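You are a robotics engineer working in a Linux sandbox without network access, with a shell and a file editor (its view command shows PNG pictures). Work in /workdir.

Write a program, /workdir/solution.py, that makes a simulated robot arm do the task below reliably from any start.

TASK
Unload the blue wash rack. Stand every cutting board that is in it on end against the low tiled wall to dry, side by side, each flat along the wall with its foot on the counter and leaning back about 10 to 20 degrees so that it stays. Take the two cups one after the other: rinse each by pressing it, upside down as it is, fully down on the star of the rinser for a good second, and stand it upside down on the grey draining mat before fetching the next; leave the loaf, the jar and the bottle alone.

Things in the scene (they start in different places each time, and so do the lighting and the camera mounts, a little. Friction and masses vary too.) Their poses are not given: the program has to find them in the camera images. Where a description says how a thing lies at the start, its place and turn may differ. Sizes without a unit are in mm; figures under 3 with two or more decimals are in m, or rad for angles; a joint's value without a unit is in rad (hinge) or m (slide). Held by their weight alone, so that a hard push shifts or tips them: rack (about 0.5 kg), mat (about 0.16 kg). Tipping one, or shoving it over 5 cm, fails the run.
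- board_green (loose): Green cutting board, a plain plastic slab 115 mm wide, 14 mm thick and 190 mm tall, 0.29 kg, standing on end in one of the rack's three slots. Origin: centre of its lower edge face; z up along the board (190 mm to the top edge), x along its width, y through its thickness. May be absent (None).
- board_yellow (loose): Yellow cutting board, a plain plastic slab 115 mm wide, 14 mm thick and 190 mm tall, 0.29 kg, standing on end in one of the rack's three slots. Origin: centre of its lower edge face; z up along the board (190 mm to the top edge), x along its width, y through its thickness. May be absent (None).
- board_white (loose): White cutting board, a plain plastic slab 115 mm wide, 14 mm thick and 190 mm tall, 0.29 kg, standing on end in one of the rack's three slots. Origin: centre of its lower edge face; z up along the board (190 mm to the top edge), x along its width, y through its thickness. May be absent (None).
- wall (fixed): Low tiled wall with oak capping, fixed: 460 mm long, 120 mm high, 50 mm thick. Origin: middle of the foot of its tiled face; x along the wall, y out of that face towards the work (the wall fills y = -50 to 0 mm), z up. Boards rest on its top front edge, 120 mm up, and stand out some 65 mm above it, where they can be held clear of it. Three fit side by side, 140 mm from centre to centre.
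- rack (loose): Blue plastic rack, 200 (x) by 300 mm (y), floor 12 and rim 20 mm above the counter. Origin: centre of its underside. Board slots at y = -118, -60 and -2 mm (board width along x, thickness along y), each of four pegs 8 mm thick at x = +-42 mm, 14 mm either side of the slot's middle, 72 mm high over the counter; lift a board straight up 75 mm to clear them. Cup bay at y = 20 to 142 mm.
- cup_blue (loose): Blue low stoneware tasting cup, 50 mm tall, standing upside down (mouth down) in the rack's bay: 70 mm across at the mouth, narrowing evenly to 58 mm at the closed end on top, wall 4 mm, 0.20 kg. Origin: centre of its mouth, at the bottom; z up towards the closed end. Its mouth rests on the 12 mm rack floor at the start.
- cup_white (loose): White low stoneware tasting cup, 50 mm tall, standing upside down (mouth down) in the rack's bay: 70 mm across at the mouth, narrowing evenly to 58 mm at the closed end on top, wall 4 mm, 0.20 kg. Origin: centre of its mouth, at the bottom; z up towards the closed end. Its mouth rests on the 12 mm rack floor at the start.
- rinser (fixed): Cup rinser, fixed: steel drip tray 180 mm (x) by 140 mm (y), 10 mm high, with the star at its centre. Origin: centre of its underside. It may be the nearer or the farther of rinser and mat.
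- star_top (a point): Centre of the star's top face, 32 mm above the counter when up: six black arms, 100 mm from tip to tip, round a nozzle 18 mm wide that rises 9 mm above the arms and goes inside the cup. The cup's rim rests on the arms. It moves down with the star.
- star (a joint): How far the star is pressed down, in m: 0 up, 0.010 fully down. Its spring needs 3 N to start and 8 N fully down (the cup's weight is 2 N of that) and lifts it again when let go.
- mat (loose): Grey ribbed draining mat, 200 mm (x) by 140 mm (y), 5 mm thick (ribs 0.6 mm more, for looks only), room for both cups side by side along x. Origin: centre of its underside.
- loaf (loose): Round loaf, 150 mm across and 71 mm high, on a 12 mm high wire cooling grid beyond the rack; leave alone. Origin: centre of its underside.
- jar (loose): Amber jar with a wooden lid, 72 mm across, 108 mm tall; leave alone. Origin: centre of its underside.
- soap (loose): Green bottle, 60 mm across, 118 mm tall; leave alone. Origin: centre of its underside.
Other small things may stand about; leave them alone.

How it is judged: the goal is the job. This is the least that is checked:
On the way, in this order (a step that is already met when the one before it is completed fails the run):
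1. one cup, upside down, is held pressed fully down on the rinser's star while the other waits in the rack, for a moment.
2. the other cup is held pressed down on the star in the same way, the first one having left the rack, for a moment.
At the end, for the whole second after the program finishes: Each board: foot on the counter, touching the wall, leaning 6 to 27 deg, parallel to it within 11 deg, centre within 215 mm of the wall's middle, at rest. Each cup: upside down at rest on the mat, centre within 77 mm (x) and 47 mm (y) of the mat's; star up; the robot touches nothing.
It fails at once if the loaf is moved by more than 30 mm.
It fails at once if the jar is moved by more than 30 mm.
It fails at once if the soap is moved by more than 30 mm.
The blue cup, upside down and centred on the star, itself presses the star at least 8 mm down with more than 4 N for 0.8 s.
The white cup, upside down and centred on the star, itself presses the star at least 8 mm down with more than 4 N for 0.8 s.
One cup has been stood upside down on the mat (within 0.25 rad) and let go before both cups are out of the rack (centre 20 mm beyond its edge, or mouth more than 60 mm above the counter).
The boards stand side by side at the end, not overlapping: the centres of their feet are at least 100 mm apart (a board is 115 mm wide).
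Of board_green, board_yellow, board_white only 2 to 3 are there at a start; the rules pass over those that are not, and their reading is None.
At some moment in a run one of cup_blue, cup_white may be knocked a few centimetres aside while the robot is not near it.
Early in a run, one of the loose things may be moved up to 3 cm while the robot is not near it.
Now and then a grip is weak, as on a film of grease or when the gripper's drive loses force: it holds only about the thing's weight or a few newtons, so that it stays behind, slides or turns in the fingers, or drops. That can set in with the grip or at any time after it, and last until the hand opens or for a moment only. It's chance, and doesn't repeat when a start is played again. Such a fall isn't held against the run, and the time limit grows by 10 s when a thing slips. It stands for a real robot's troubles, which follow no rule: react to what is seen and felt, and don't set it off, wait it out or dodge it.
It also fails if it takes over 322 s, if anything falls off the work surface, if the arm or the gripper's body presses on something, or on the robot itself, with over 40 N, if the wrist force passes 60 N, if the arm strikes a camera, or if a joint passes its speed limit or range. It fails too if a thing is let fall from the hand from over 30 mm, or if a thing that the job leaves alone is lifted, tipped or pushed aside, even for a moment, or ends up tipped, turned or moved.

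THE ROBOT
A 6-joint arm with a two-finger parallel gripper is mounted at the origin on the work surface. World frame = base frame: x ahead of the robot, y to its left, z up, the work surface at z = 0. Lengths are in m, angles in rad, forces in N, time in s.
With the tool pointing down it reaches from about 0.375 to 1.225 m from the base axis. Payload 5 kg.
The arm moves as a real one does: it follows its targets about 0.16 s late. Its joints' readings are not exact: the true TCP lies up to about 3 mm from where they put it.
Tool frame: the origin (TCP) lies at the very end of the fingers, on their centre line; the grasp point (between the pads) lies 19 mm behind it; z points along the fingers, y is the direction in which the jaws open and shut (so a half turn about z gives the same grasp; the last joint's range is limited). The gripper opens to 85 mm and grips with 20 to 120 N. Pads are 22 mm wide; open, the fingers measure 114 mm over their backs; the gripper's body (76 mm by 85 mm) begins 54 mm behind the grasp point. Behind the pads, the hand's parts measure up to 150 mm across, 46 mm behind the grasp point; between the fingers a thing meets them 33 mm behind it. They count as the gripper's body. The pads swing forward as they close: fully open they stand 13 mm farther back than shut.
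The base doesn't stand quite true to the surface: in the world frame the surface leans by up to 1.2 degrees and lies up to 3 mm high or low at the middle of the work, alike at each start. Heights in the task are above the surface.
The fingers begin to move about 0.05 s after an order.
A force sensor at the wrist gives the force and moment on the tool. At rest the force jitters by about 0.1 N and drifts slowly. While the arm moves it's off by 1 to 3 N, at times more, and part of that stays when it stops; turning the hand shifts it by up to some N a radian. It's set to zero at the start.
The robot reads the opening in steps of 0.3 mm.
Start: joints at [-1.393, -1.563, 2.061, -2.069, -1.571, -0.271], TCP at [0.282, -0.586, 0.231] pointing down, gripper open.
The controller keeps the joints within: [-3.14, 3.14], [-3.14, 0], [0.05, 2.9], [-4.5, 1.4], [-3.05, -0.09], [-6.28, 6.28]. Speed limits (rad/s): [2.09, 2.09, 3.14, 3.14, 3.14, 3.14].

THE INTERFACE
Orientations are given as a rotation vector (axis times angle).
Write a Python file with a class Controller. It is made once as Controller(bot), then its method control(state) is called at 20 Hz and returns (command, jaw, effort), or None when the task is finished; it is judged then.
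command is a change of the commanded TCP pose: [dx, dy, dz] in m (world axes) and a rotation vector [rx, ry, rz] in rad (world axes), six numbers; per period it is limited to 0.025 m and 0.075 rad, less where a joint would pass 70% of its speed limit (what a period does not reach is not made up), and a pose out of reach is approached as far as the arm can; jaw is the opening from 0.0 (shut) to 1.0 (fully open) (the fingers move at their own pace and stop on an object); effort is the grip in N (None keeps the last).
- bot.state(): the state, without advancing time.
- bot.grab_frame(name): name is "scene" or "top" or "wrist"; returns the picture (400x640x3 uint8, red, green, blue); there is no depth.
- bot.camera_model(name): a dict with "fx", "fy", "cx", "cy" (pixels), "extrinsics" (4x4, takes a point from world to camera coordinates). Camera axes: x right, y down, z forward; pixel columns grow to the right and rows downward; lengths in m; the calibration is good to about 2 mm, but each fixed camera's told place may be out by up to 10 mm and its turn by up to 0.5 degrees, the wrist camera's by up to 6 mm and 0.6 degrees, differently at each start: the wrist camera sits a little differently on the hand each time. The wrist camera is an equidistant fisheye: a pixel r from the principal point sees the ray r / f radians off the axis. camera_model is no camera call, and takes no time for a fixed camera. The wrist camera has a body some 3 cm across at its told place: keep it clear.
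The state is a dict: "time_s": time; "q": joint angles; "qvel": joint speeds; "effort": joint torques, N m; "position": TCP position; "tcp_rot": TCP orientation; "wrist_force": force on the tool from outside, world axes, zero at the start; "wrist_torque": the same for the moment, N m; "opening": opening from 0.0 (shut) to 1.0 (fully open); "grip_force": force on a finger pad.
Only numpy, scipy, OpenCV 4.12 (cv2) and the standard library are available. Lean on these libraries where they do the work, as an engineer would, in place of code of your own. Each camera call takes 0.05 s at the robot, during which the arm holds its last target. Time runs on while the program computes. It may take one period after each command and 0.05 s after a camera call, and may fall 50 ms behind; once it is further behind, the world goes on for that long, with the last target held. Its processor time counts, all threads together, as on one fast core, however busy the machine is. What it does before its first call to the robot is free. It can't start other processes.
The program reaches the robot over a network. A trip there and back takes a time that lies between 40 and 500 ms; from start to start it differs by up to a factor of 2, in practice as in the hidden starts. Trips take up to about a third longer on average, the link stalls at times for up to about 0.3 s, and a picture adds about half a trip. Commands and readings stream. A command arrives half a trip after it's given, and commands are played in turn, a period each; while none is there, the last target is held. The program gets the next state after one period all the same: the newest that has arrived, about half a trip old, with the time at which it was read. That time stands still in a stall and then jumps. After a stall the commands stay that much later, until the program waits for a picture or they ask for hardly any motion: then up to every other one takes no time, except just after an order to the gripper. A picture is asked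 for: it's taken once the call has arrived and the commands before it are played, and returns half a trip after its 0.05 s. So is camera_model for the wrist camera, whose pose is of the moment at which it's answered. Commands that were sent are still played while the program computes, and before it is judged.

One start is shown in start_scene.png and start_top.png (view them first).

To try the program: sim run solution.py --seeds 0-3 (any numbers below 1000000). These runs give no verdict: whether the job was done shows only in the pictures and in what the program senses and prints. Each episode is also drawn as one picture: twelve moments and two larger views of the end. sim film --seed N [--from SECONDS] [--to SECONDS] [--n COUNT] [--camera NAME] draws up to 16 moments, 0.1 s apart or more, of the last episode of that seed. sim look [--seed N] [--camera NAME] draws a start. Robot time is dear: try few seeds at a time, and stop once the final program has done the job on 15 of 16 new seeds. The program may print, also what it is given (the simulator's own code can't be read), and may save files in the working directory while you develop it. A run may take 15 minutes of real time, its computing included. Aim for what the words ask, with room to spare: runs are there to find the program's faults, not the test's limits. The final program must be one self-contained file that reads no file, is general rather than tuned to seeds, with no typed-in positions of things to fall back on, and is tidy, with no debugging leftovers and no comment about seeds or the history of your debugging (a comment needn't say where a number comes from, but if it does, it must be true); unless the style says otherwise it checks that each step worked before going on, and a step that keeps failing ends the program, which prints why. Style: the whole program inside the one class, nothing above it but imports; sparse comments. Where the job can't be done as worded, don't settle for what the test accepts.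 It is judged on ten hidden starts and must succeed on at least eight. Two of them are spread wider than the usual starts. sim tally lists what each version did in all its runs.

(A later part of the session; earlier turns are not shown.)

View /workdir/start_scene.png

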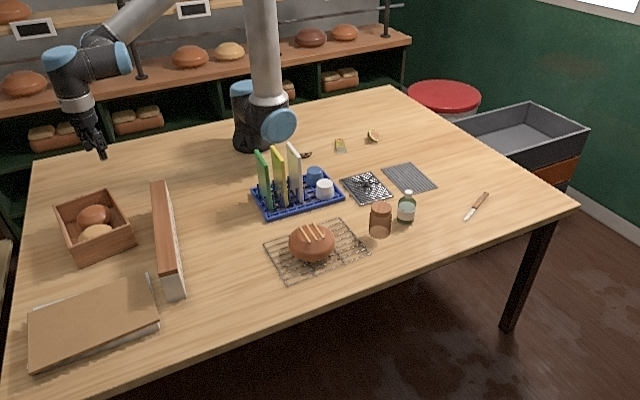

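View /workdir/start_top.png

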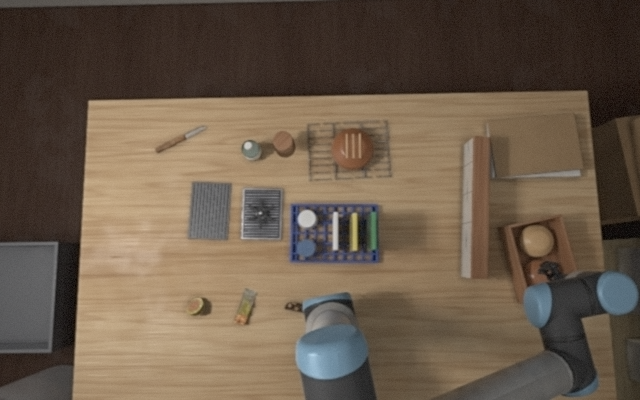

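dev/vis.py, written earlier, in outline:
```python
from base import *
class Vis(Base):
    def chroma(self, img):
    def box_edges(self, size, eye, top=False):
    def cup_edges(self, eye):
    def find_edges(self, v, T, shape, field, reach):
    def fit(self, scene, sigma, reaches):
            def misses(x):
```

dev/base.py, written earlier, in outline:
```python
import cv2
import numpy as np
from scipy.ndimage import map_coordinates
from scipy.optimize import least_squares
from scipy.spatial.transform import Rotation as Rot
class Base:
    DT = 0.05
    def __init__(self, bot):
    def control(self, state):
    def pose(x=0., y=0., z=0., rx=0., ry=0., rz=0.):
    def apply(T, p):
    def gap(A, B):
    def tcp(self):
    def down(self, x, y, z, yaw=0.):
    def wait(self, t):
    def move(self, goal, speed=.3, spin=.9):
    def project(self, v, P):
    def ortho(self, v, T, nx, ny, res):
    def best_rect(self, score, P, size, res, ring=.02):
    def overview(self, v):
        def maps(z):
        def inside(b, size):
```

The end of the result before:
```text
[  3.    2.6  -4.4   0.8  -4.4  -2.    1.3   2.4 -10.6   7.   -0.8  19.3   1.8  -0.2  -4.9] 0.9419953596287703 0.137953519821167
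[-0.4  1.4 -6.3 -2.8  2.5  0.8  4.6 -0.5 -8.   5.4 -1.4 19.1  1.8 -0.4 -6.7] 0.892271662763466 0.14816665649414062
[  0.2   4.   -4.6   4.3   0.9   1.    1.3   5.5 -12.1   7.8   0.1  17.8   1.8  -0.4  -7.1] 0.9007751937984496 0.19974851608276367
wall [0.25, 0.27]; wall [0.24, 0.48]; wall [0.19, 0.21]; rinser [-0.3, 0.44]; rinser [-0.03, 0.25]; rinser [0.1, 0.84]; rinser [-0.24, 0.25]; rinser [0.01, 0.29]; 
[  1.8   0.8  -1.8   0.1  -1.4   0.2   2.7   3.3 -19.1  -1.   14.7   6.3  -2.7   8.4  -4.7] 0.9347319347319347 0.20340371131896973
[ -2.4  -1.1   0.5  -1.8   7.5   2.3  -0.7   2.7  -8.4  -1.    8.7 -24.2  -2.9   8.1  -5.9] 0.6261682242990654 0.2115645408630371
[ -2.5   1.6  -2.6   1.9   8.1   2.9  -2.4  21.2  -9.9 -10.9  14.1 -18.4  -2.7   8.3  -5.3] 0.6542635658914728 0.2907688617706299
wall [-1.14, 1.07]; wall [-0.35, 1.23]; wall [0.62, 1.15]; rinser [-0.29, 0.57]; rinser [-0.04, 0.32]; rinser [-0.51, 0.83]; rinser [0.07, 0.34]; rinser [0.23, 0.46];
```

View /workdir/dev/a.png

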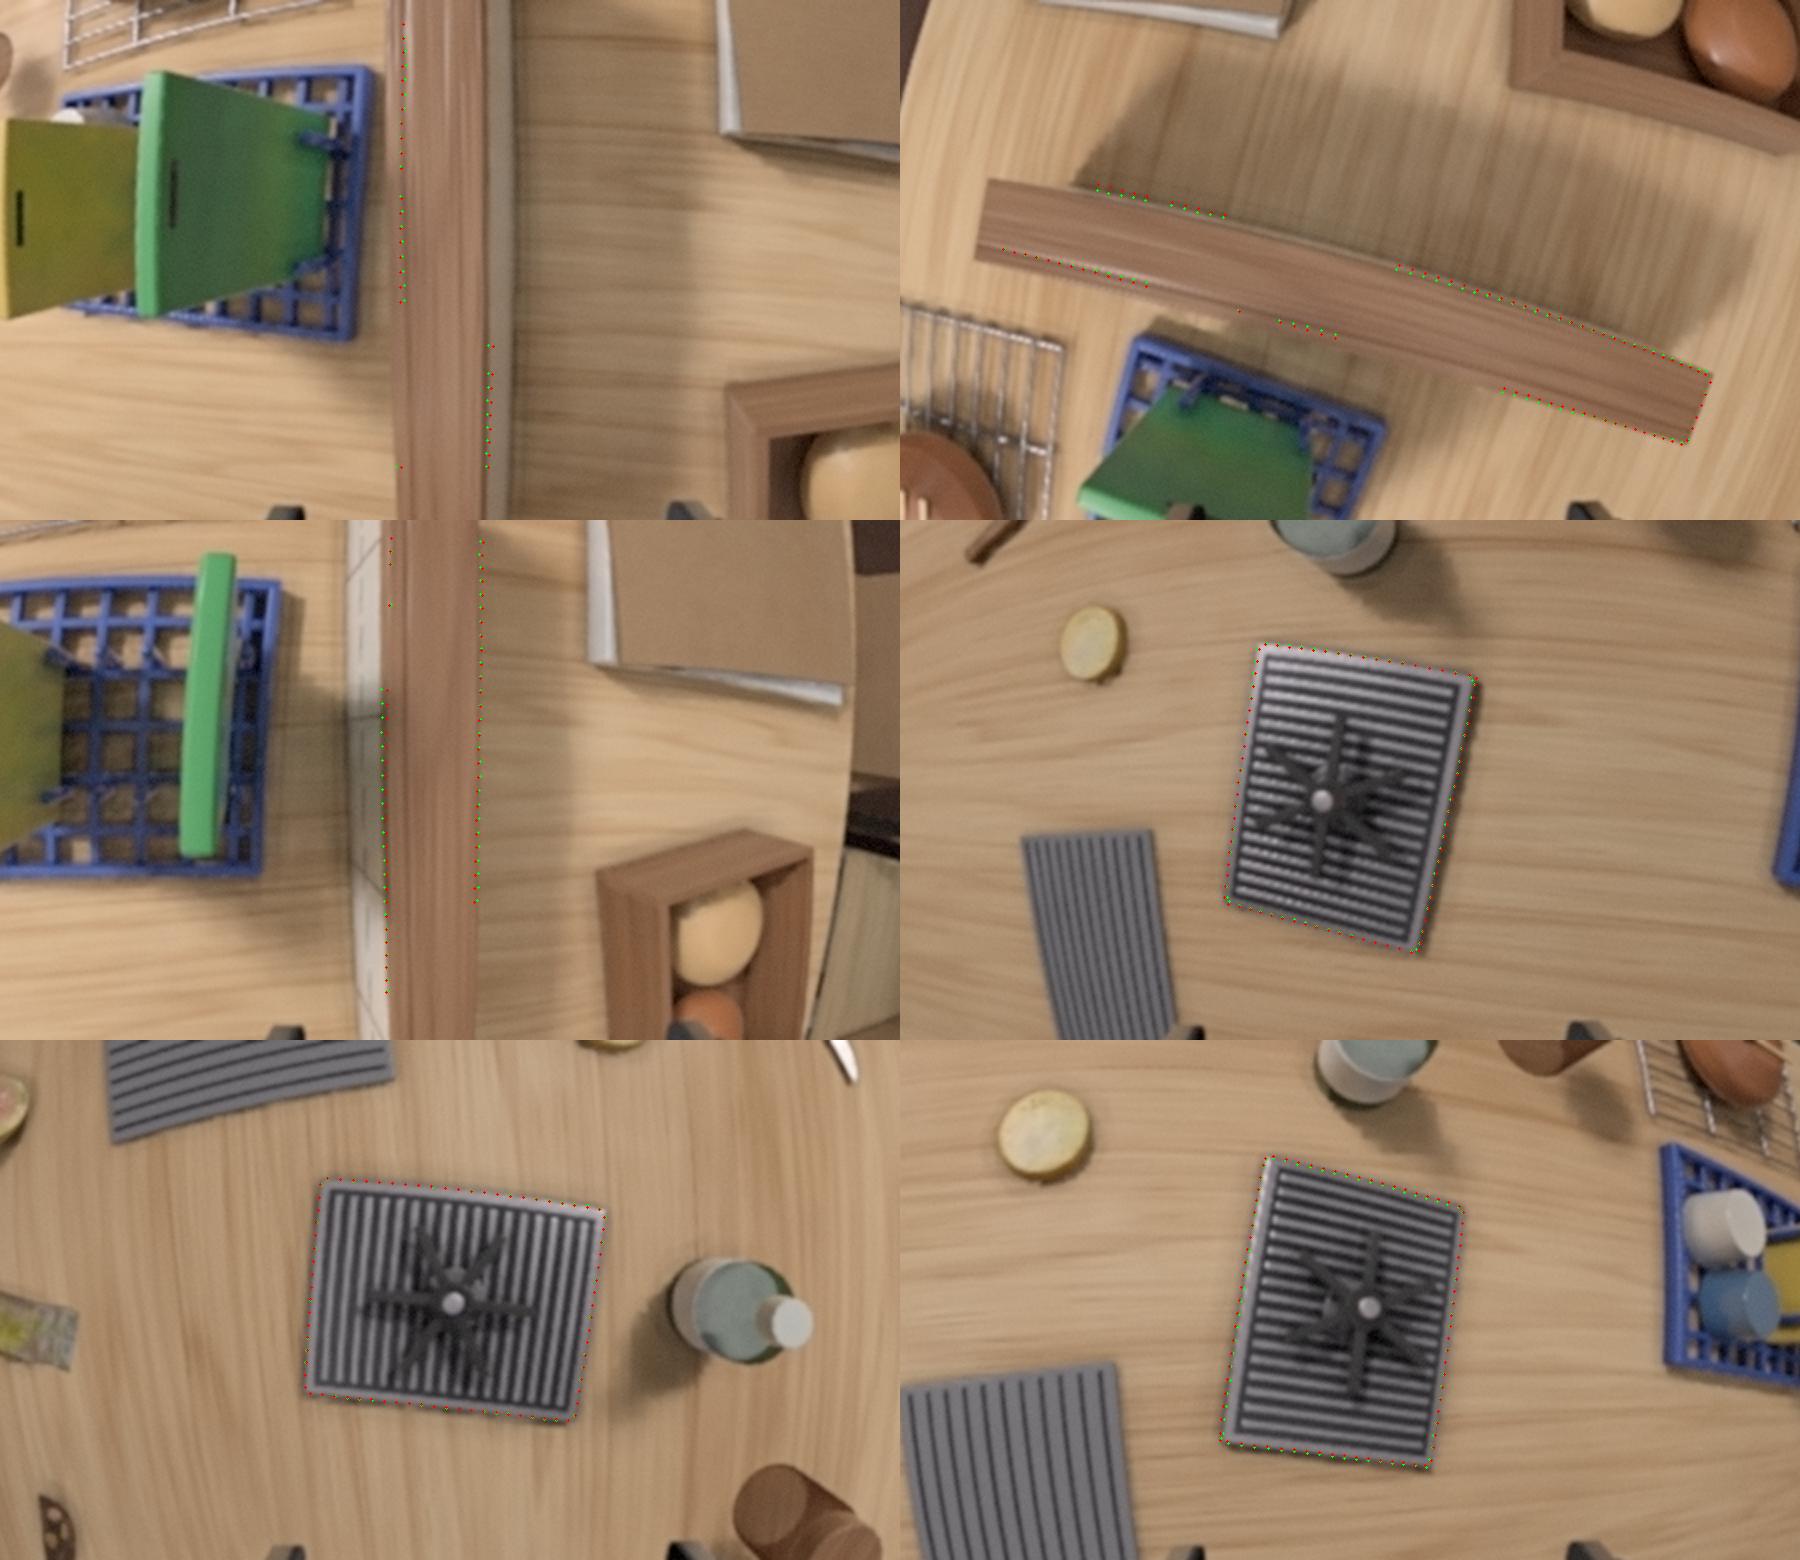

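```bash
cd /workdir; cat > dev/t3.py <<'E'
import sys,time;sys.path.insert(0,'dev')
from vis import *
import pickle,glob,itertools
np.set_printoptions(precision=1,suppress=True,linewidth=200)
b=Vis.__new__(Vis);cv2.setNumThreads(1)
def hit(v,uv,S):
    p=(uv-v['c'])/v['f'];r=np.linalg.norm(p,axis=1,keepdims=True)
    ray=np.c_[p*np.sinc(r/np.pi),np.cos(r)]
    C=np.linalg.inv(v['E']@S);ray=ray@C[:3,:3].T
    return C[:2,3]-ray[:,:2]*(C[2,3]/ray[:,2:])
for f in sorted(glob.glob('dev/s_*')):
  d=pickle.load(open(f,'rb'));o=d['o']
  for sub in ([1,2,7,8,10],[0,1,8,9,10],[7,8,9,10],[0,1,2],[0,1,2,7,8,9,10,11,12]):
    V=[d['V'][i] for i in sub];t=time.time()
    sig=np.array([.004]*3+[.006]*3+[.003,.015,.015]);x=np.zeros(9)
    def model(x):
        x=x*sig;M=d['M']@b.pose(*x[:6])
        return [dict(v,E=np.linalg.inv(v['tcp']@M)) for v in V],b.pose(.55,0,*x[6:9])@b.pose(-.55)
    for it in range(2):
        W,S=model(x);pairs=[]
        for i,j in itertools.combinations(range(len(V)),2):
            ci,cj=[hit(W[k],np.array([[320.,130]]),S)[0] for k in (i,j)]
            if np.linalg.norm(ci-cj)>.3: continue
            ims=[];ok=True
            for k in (i,j):
                im,P=b.ortho(W[k],S@b.pose(*(ci+cj)/2),.3,.3,.0015)
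                uv=b.project(W[k],P);rg,bg=b.chroma(im)
                ok=ok&(uv>3).all(-1)&(uv<[636,240]).all(-1)&(rg>.1)&(rg<.3)&(bg<-.1)&(bg>-.4)
                g=np.log(im.astype('f').sum(2)+10);g=cv2.GaussianBlur(g,(0,0),.8)-cv2.GaussianBlur(g,(0,0),6)
                ims.append(np.clip(128+g*800,0,255).astype('uint8'))
            ok=cv2.erode(ok.astype('uint8'),np.ones((25,25)))
            p=cv2.goodFeaturesToTrack(ims[0],150,.01,12,mask=ok,blockSize=15)
            if p is None: continue
            q,st,err=cv2.calcOpticalFlowPyrLK(*ims,p,None,winSize=(31,31),maxLevel=2-it*2)
            g=(st[:,0]>0)&(err[:,0]<14)
            c=(ci+cj)/2
            uv=[b.project(W[k],b.apply(S,np.c_[a[g,0]*.0015-.3+c,np.zeros(g.sum())])) for k,a in((i,p),(j,q))]
            pairs.append((i,j,*uv))
        def res(x):
            W,S=model(x)
            return np.r_[np.concatenate([(hit(W[i],a,S)-hit(W[j],c,S)).ravel() for i,j,a,c in pairs])/.0005,x*.5]
        r=least_squares(res,x,loss='cauchy',f_scale=3 if it==0 else 1);x=r.x
    print(x*sig*1e3,len(r.fun)//2,round(np.median(abs(r.fun))*.5,2),round(time.time()-t,2))
E
python3 dev/t3.py
```

```text
Traceback (most recent call last):
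  File "/workdir/dev/t3.py", line 42, in <module>
    r=least_squares(res,x,loss='cauchy',f_scale=3 if it==0 else 1);x=r.x
  File "/workdir/dev/t3.py", line 41, in res
    return np.r_[np.concatenate([(hit(W[i],a,S)-hit(W[j],c,S)).ravel() for i,j,a,c in pairs])/.0005,x*.5]
                 ~~~~~~~~~~~~~~^^^^^^^^^^^^^^^^^^^^^^^^^^^^^^^^^^^^^^^^^^^^^^^^^^^^^^^^^^^^^^
ValueError: need at least one array to concatenate
```

```bash
cd /workdir; python3 - <<'E'
import sys;sys.path.insert(0,'dev')
from vis import *
import pickle,glob
b=Vis.__new__(Vis)
for f in sorted(glob.glob('dev/s_*')):
  d=pickle.load(open(f,'rb'))
  for v in d['V'][7:10]:
    rg,bg=b.chroma(v['img'][:240]);print(np.percentile(rg,[25,50,75]),np.percentile(bg,[25,50,75]))
for f in sorted(glob.glob('dev/p_*')):
    rg,bg=b.chroma(pickle.load(open(f,'rb'))['wrist'][0][100:240,450:560]);print(np.percentile(rg,[1,50,99]).round(2),np.percentile(bg,[1,50,99]).round(2))
E
sed -i 's/            if p is None: continue/            if p is None: print("none",i,j,ok.sum());continue/; s/            if np.linalg.norm(ci-cj)>.3: continue/            if np.linalg.norm(ci-cj)>.3: continue/' dev/t3.py; python3 dev/t3.py 2>&1 | head
```

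```text
[0.02198255 0.17818499 0.19445348] [-0.23117173 -0.21611667 -0.04372609]
[0.17583072 0.19154263 0.20648623] [-0.2438488  -0.22543931 -0.21011055]
[0.14600945 0.18625927 0.19996512] [-0.23513031 -0.22055626 -0.16009068]
[0.03520954 0.17072487 0.18778133] [-0.24653053 -0.22610712 -0.05272174]
[0.11559057 0.17927527 0.19572651] [-0.25832951 -0.23909307 -0.1346966 ]
[0.08702111 0.17168236 0.18683958] [-0.24768937 -0.22793198 -0.15715075]
[0.19 0.23 0.27] [-0.29 -0.24 -0.2 ]
[0.15 0.18 0.21] [-0.28 -0.25 -0.22]
[0.16 0.19 0.21] [-0.28 -0.25 -0.22]
[0.16 0.2  0.23] [-0.26 -0.22 -0.15]
[0.18 0.2  0.23] [-0.3  -0.27 -0.24]
[0.16 0.18 0.21] [-0.29 -0.25 -0.22]
[0.17 0.2  0.22] [-0.25 -0.23 -0.2 ]
[0.12 0.18 0.21] [-0.24 -0.2  -0.12]
[0.17 0.2  0.25] [-0.33 -0.28 -0.24]
[0.19 0.21 0.24] [-0.27 -0.24 -0.23]
[0.17 0.19 0.22] [-0.3  -0.27 -0.25]
[0.17 0.2  0.24] [-0.27 -0.23 -0.16]
none 0 1 0
none 2 3 0
none 2 4 0
none 3 4 0
Traceback (most recent call last):
  File "/workdir/dev/t3.py", line 42, in <module>
    r=least_squares(res,x,loss='cauchy',f_scale=3 if it==0 else 1);x=r.x
```

```bash
cd /workdir; sed 's/^            ok=cv2.erode/            cv2.imwrite("dev\/a.png",np.hstack([*ims,ok.astype("uint8")*255,im[...,0]]));print(ci,cj,ok.sum(),np.median(rg),np.median(bg))\n&/' dev/t3.py > dev/t3b.py; python3 dev/t3b.py 2>&1 | head -8
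```

View /workdir/dev/a.png

```text
[ 0.6 -0.3] [ 0.6 -0.3] 60903 0.20047522 -0.2295692
[0.4 0.5] [0.4 0.5] 36998 0.18832469 -0.22265816
[0.4 0.5] [0.4 0.5] 35200 0.19047761 -0.2266655
[0.4 0.5] [0.4 0.5] 65166 0.19062257 -0.22676277
[ 0.6 -0.3] [ 0.6 -0.3] 0 0.1743536 -0.21122432
none 0 1 0
[0.4 0.5] [0.4 0.5] 251 0.17305231 -0.2080822
none 2 3 0
```

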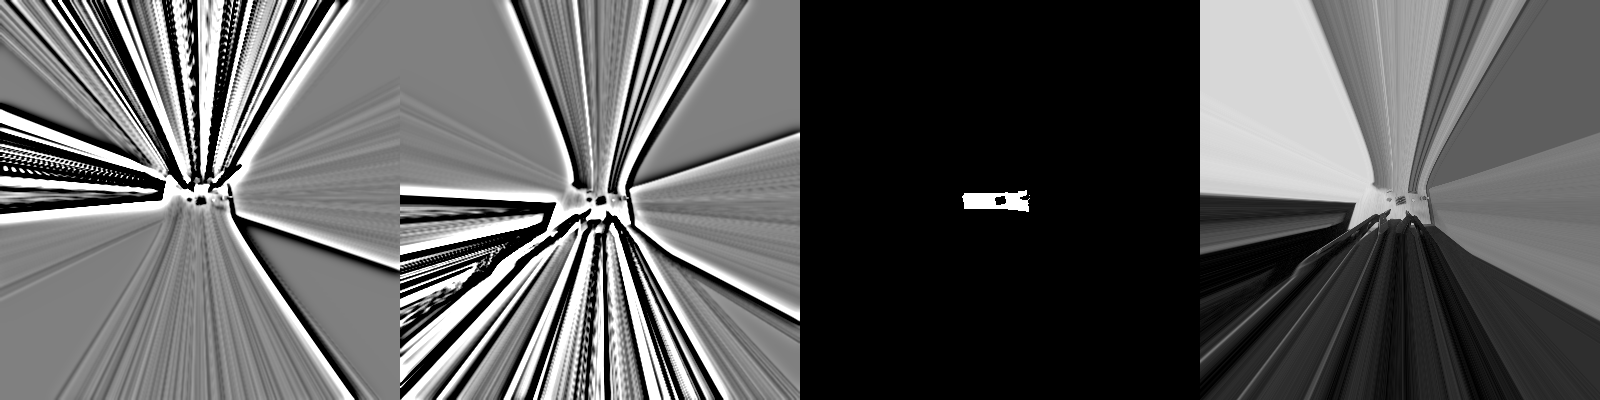

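```bash
cd /workdir; python3 - <<'E'
s=open('dev/t3.py').read()
s=s.replace("""            q,st,err=cv2.calcOpticalFlowPyrLK(*ims,p,None,winSize=(31,31),maxLevel=2-it*2)
            g=(st[:,0]>0)&(err[:,0]<14)
""","""            m=[cv2.minMaxLoc(cv2.matchTemplate(cv2.getRectSubPix(ims[1],(55,55),tuple(a)),cv2.getRectSubPix(ims[0],(31,31),tuple(a)),cv2.TM_CCOEFF_NORMED)) for a in p[:,0].tolist()]
            q=p+np.float32([[a[3]] for a in m])-12
            q,st,err=cv2.calcOpticalFlowPyrLK(*ims,p,q,winSize=(31,31),maxLevel=0,flags=cv2.OPTFLOW_USE_INITIAL_FLOW)
            g=(st[:,0]>0)&(np.array([a[1] for a in m])>.75)
""")
s=s.replace("""            return np.r_[np.concatenate([(hit(W[i],a,S)-hit(W[j],c,S)).ravel() for i,j,a,c in pairs])/.0005,x*.5]
        r=least_squares(res,x,loss='cauchy',f_scale=3 if it==0 else 1);x=r.x
""","""            r=np.concatenate([(b.project(W[j],b.apply(S,np.c_[hit(W[i],a,S),0*a[:,0]]))-c).ravel() for i,j,a,c in pairs])
            return np.r_[np.sign(r)*k*np.sqrt(np.log1p((r/k)**2)),x*.5]
        for k in (3,1,.4): r=least_squares(res,x);x=r.x
""").replace("range(2):","range(1):").replace("*.5,2)",",2)")
open('dev/t3.py','w').write(s)
E
python3 dev/t3.py
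```

```text
[  0.6   1.9   1.6   2.3   0.6   3.2   3.6  11.  -16.4] 229 0.28 0.58
[  0.3   0.8   1.1   0.3   0.3   7.1  -1.   18.2 -10.9] 190 0.27 0.54
[  0.2   2.    0.5   2.3   0.9   4.4   2.6  10.4 -13.5] 442 0.29 1.13
[  1.    0.3   0.4  -0.9  -3.   11.4   1.6  10.1 -23.3] 132 0.31 0.6
[ -0.2   3.9  -4.1   4.2   3.   -1.3   2.4   9.6 -14.4] 1089 0.32 2.67
[ -0.8   1.2  -1.8   1.9   4.1   2.6   3.6  11.7 -12.9] 206 0.28 0.84
[ -0.4   0.1   0.5   1.5   3.    3.8   1.6  11.1 -17.7] 230 0.32 0.84
[ -0.3   1.    0.2   3.2   0.8  11.4   0.9  11.1 -14.7] 356 0.31 1.11
[  2.1  -0.7   3.6   1.2  -2.2   1.3  -0.3   1.1 -23.3] 178 0.35 0.58
[ -1.4   0.8   3.8   4.    7.3  -5.3   1.8   8.9 -13.4] 1084 0.36 2.94
```

```bash
cd /workdir; cat > dev/vis.py <<'E'
from base import *
from functools import partial
class Vis(Base):
    BOARD = (.115, .014, .190)
    @staticmethod
    def chroma(img):
        f = np.log(cv2.GaussianBlur(img.astype('f'), (0, 0), .7) + 5)
        return f[..., 0] - f[..., 1], f[..., 2] - f[..., 1]

    def likeness(self, img, colour):
        """How well each pixel matches a named colour, from 0 to 1."""
        rg, bg = self.chroma(img)
        light = img.max(2).astype('f')
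        margins = {'oak': [(rg - self.wood - .01) / .08],
                   'grey': [(self.wood - rg - .03) / .1],
                   'rack': [(bg - .12) / .12, (bg + rg - .03) / .08],
                   'green': [(-rg - .15) / .15, (.05 - bg) / .1],
                   'yellow': [(-bg - .33) / .12, (rg + .1) / .1, (-bg - rg - .15) / .1],
                   'white': [(.13 - abs(rg - .02)) / .06, (.15 - abs(bg + .01)) / .06, (light - 90) / 50],
                   'blue': [(-rg - .04) / .08, (bg - .04) / .08, (.13 - rg - bg) / .08, (light - 50) / 40]}[colour]
        return np.clip(np.min(margins, 0), 0, 1)

    def grid(self, T, half_x, half_y, res):
        gx, gy = np.meshgrid(np.arange(-half_x, half_x, res), np.arange(-half_y, half_y, res))
        return self.apply(T, np.dstack([gx, gy, 0 * gx]))

    def rectify(self, view, img, P):
        return cv2.remap(img, self.project(view, P).astype('f'), None, cv2.INTER_LINEAR, borderMode=cv2.BORDER_REPLICATE)

    def match(self, score, P, size, ring, yaws=(0,)):
        res = np.linalg.norm(P[0, 1] - P[0, 0])
        n = int((np.linalg.norm(size) / 2 + 1.5 * ring) / res)
        gx, gy = np.meshgrid(*[np.arange(-n, n + 1, dtype='f') * res] * 2)
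        best = (-1,)
        for a in np.radians(yaws):
            u, w = gx * np.cos(a) + gy * np.sin(a), gy * np.cos(a) - gx * np.sin(a)
            d = np.hypot(u, w) - size / 2 if np.isscalar(size) else np.maximum(abs(u) - size[0] / 2, abs(w) - size[1] / 2)
            inner = np.clip(.5 - d / res, 0, 1)
            outer = np.clip(.5 - (d - ring) / res, 0, 1) - inner
            kernel = inner / inner.sum() - outer / outer.sum()
            _, value, _, (col, row) = cv2.minMaxLoc(cv2.filter2D(score, -1, kernel.astype('f')))
            best = max(best, (value, row, col, a))
        value, row, col, a = best
        return value, self.pose(*P[row, col], rz=a)

    def box_edges(self, size, eye, top=False):
        half = np.array(size) / 2
        centre = np.array([0, 0, -half[2]])
        eye, axes, parts = eye - centre, np.eye(3), []
        for k, i, j in ((0, 1, 2), (1, 0, 2), (2, 0, 1)):
            for a, b in ((-1, -1), (-1, 1), (1, -1), (1, 1)):
                rim = top and j == 2 and b == 1
                outline = (a * eye[i] > half[i]) != (b * eye[j] > half[j])
                if rim or outline and not (top and j == 2):
                    run = np.linspace(-1, 1, int(size[k] / (.003 if rim else .007)))[:, None] * (half[k] - .004)
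                    P = centre + (a * axes[i] + b * axes[j]) * half + run * axes[k]
                    parts.append([P, 0 * P + axes[k], 0 * P + a * axes[i] + b * axes[j]])
        return np.concatenate(parts, 1)

    def cup_edges(self, eye):
        a = np.linspace(0, 2 * np.pi, 48, endpoint=False)
        out, along = np.c_[np.cos(a), np.sin(a), 0 * a], np.c_[-np.sin(a), np.cos(a), 0 * a]
        mouth = out * .035 - [0, 0, .05]
        seen = ((eye - mouth) * (out + [0, 0, .12])).sum(1) > .01
        return np.concatenate([[out * .029, along, out], [mouth[seen], along[seen], out[seen]]], 1)

    def find_edges(self, view, T, shape, field, reach):
        P, along, out = shape(np.linalg.inv(view['E'] @ T)[:3, 3])
        uv, t, o = (self.project(view, self.apply(T, P + 1e-3 * d)) for d in (0, along, out))
        t = (t - uv) / np.linalg.norm(t - uv, axis=1, keepdims=True)
        n = t[:, ::-1] * [1, -1]
        n *= np.sign((n * (o - uv)).sum(1, keepdims=True))
        s = np.arange(-reach - 1, reach + 1.1, .25)
        q = uv[:, None, None] + s[:, None, None] * n[:, None, None] + np.arange(-2, 3)[:, None] * t[:, None, None]
        profile = cv2.remap(field, q.reshape(len(P), -1, 2).astype('f'), None, cv2.INTER_CUBIC)
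        profile = profile.reshape(*q.shape[:3], -1).mean(2)
        step, s = profile[:, :-8] - profile[:, 8:], s[4:-4]
        g = np.linalg.norm(step, axis=2) if field.ndim == 3 else np.maximum(step[..., 0], 0)
        g *= np.pad((g[:, 1:-1] >= g[:, 2:]) & (g[:, 1:-1] >= g[:, :-2]), ((0, 0), (1, 1)))
        k = (np.sqrt(g) * np.exp(-.5 * (s / reach) ** 2)).argmax(1)
        seen = (uv > 6).all(1) & (uv < [634, 238]).all(1)
        ok = seen & (g[np.arange(len(k)), k] > .025)
        return P[ok], (uv + s[k, None] * n)[ok], n[ok], seen.sum()

    def fit(self, scene, sigma, reaches):
        sigma, x = np.array(sigma), np.zeros(len(sigma))
        for reach in reaches:
            found = [self.find_edges(*part, reach) for part in scene(x * sigma)]
            def misses(x):
                return np.concatenate([((self.project(v, self.apply(T, P)) - uv) * n).sum(1)
                                       for (v, T, *_), (P, uv, n, _) in zip(scene(x * sigma), found)])
            def cost(x):
                r, c = misses(x), reach / 4
                return np.r_[np.sign(r) * c * np.sqrt(np.log1p((r / c) ** 2)), x]
            x = least_squares(cost, x, max_nfev=12).x
        self.dbg=(scene(x*sigma),found)
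        return x * sigma, (abs(misses(x)) < 1).sum() / max(sum(f[3] for f in found), 40)

    def refine(self, views, T, shape, fields, sigma, reaches=(6, 4, 2.5)):
        x, quality = self.fit(lambda x: [(v, T @ self.pose(*x), shape, f) for v, f in zip(views, fields)], sigma, reaches)
        return T @ self.pose(*x), quality
    def shades(self, view):
        return np.log(view['img'].astype('f') + 30)
def draw(b,k=2):
    out=[]
    for (v,T,*_),(P,uv,n,_) in zip(*b.dbg):
        im=cv2.resize(v['img'][:260,:,::-1],None,fx=k,fy=k,interpolation=cv2.INTER_CUBIC)
        for pts,c in((uv,(0,255,0)),(b.project(v,b.apply(T,P)),(0,0,255))):
            for p in pts: cv2.circle(im,tuple(np.round((p+.5)*k-.5).astype(int)),1,c,-1)
        out.append(im[:,250:950])
    return out
E
cat > dev/t2.py <<'E'
import sys,time;sys.path.insert(0,'dev')
from vis import *
import pickle,glob
np.set_printoptions(precision=1,suppress=True,linewidth=200)
b=Vis.__new__(Vis);b.wood=.19;ims=[]
for f in sorted(glob.glob('dev/s_*')):
  d=pickle.load(open(f,'rb'));o=d['o'];V=d['V']
  for v in V: v['rg']=b.chroma(v['img'])[0]
  P=b.grid(b.pose(o['wall'][1],o['wall'][2],.12),.3,.15,.003)
  s,W0=b.match(b.rectify(V[1],b.likeness(V[1]['img'],'oak'),P),P,(.46,.05),.015,np.degrees(o['wall'][3])+np.arange(-4,4.1,.5))
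  for sub in ([1,2,7,8,10],[0,1,8,9,10],[0,1,2,7,8,9,10,11]):
    def scene(x):
        M=d['M']@b.pose(*x[:6]); S=b.pose(.55,0,*x[6:9])@b.pose(-.55)
        W=S@W0@b.pose(x[9],x[10],rz=x[11])@np.diag([1+x[15]/.46,1+x[16]/.05,1+x[19]/.012,1])
        R=S@b.pose(o['rinser'][1]+x[12],o['rinser'][2]+x[13],.01,rz=o['rinser'][3]+x[14])@np.diag([1+x[17]/.18,1+x[18]/.14,1,1])
        return [(dict(V[i],E=np.linalg.inv(V[i]['tcp']@M)),*((W,partial(b.box_edges,(.46,.05,.012)),V[i]['rg']) if i<3 else (R,partial(b.box_edges,(.18,.14,.01)),-V[i]['rg']))) for i in sub]
    t=time.time();x,q=b.fit(scene,[.004]*3+[.006]*3+[.003,.015,.015]+[.02,.02,.1]*2+[.005]*5,(14,8,4,2.5))
    print(x*1e3,round(q,2),round(time.time()-t,2))
  M=d['M']@b.pose(*x[:6]); S=b.pose(.55,0,*x[6:9])@b.pose(-.55)
  for v in V: v['E']=np.linalg.inv(v['tcp']@M)@S
  for c in ('green','yellow','white'):
   for sub in ([3,4],[4,5],[3,5]):
    vs=[V[i] for i in sub];t=time.time()
    P=b.grid(b.pose(o['rack'][1],o['rack'][2]-.06,.202),.15,.15,.002)
    s,T=b.match(np.min([b.rectify(v,b.likeness(v['img'],c),P) for v in vs],0),P,(.115,.014),.008,np.arange(-30,31,3))
    if s>.3:
        T2,q=b.refine(vs,T,partial(b.box_edges,b.BOARD,top=True),[b.shades(v) for v in vs],[.01,.01,.005,.03,.1,.1],(8,5,3,2))
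        print(c,round(s,2),round(q,2),b.gap(np.eye(4),T)*1e3,b.gap(np.eye(4),T2)*1e3,round(time.time()-t,2))
        if sub==[3,5] and c!='yellow':ims+=draw(b)
    else: print(c,s)
  for c in ('blue','white'):
   for sub in ([6],[5,6]):
    vs=[V[i] for i in sub]
    P=b.grid(b.pose(o['rack'][1],o['rack'][2]+.08,.062),.15,.15,.002)
    s,T=b.match(np.min([b.rectify(v,b.likeness(v['img'],c),P) for v in vs],0),P,.06,.012)
    T2,q=b.refine(vs,T,b.cup_edges,[b.shades(v) for v in vs],[.01,.01,.005,.05,.05,.001],(4,3,2))
    print(c,round(s,2),round(q,2),b.gap(np.eye(4),T)*1e3,b.gap(np.eye(4),T2)*1e3)
   ims+=draw(b)[:1]
cv2.imwrite('dev/a.png',np.vstack([np.hstack(ims[i:i+3]) for i in (0,3,6)]))
E
python3 dev/t2.py
```

View /workdir/dev/a.png

```text
[  1.8   1.4  -1.3  -0.7  -1.8  -1.3   0.9   7.3 -12.1 -12.2   2.1   2.1   1.8  -0.2  -4.7  -0.4   0.3  -2.3  -2.1  -1.6] 0.95 0.45
[  0.4   2.6  -1.8   2.1   1.1   0.    2.    8.4  -8.6 -12.1   2.4   2.5   1.6  -0.4  -5.5  -0.4   0.3  -2.5  -2.6  -1.5] 0.94 0.58
[  0.6   3.9  -2.    5.3   0.4  -0.4   1.4   9.4 -13.2 -11.1   2.8   2.    1.8  -0.4  -4.9  -0.4   0.5  -2.3  -2.3  -1.5] 0.96 0.83
green 0.77 0.74 [504.  -17.  202.    0.    0.  -52.4] [506.9 -16.5 198.9   3.9  51.1 -76.8] 0.21
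green 0.81 0.66 [ 500.   -15.   202.     0.     0.  -104.7] [497.6 -17.6 195.5  12.  -17.8 -85.6] 0.21
green 0.75 0.67 [504.  -17.  202.    0.    0.  -52.4] [503.6 -16.8 201.3   8.1  28.1 -66.3] 0.17
yellow 0.78 0.81 [ 504.   -73.   202.     0.     0.  -104.7] [504.6 -73.9 199.8   6.3  -5.2 -79.5] 0.18
yellow 0.74 0.69 [506.  -71.  202.    0.    0.  -52.4] [504.9 -74.  199.8 -11.2  -9.1 -73.8] 0.2
yellow 0.78 0.75 [ 504.   -73.   202.     0.     0.  -104.7] [505.2 -73.9 200.   -8.3 -10.5 -76.9] 0.22
white 0.64 0.85 [530.   67.  202.    0.    0.  157.1] [529.8  67.5 200.   14.2  -9.7 164.2] 0.22
white 0.86 0.84 [530.   67.  202.    0.    0.  157.1] [530.4  67.1 201.   17.9  -4.5 165.7] 0.2
white 0.85 0.87 [530.   67.  202.    0.    0.  157.1] [529.9  67.  201.1  15.5  -9.2 164.9] 0.2
blue 0.83 0.74 [562. 145.  62.   0.   0.   0.] [558.8 145.5  72.1  -3.7   9.7  -0. ]
blue 0.82 0.8 [562. 145.  62.   0.   0.   0.] [561.5 145.   59.5   7.8  -7.9  -0. ]
white 0.82 0.93 [468. 139.  62.   0.   0.   0.] [467.8 139.   63.4  -3.7   6.   -0. ]
white 0.89 0.92 [468. 139.  62.   0.   0.   0.] [467.4 138.7  61.6   2.    2.2   0. ]
[  0.7  -0.4  -1.4  -2.7   1.    0.7   3.6   4.1 -17.2  -1.   -0.3  -3.   -2.7   8.3  -4.5  -1.4  -0.9  -1.   -0.6   7.2] 0.94 0.68
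[  0.3   0.9   0.5   2.9   1.5   0.4  -0.3   3.5 -10.3  -0.6  -0.3  -2.   -3.    8.2  -4.8   0.7  -0.6  -0.3  -0.    4.4] 0.87 0.69
[ -2.6   0.4   0.7   0.8   8.8   3.3   2.3   4.1 -18.8  -1.6  -0.1  -3.6  -2.8   8.3  -4.7  -1.9  -0.8  -1.3  -1.    6.1] 0.87 1.14
green 0.84 0.65 [ 594.  -252.   202.     0.     0.  -104.7] [ 592.3 -252.9  198.2   -6.2    5.3  -89.3] 0.22
green 0.57 0.76 [ 592.  -250.   202.     0.     0.  -104.7] [ 591.9 -253.9  197.     4.7    4.1  -86.6] 0.23
green 0.79 0.73 [ 594.  -252.   202.     0.     0.  -104.7] [ 592.8 -252.9  198.8   -3.1    8.6  -88.1] 0.22
yellow 0.74 0.62 [ 590.  -138.   202.     0.     0.  -104.7] [ 592.4 -134.1  197.7  -12.9    8.7  -99.9] 0.25
yellow 0.79 0.72 [ 592.  -136.   202.     0.     0.   -52.4] [ 591.9 -135.9  201.6    0.6    7.5  -99.7] 0.23
yellow 0.67 0.67 [ 590.  -136.   202.     0.     0.  -104.7] [ 592.  -136.   200.7    4.    13.3  -96.9] 0.24
white 0.1385711133480072
white 0.1460016667842865
white 0.13293689489364624
blue 0.81 0.82 [566. -52.  62.   0.   0.   0.] [562.  -51.8  60.  -37.4 -48.4  -0. ]
blue 0.79 0.66 [566. -52.  62.   0.   0.   0.] [563.9 -51.4  64.4  -6.5 -50.5   0. ]
white 0.93 0.75 [652. -44.  62.   0.   0.   0.] [651.7 -43.   70.5  -0.6 -14.6   0. ]
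white 0.93 0.78 [652. -44.  62.   0.   0.   0.] [652.7 -43.6  65.7  -1.1   0.3   0. ]
```

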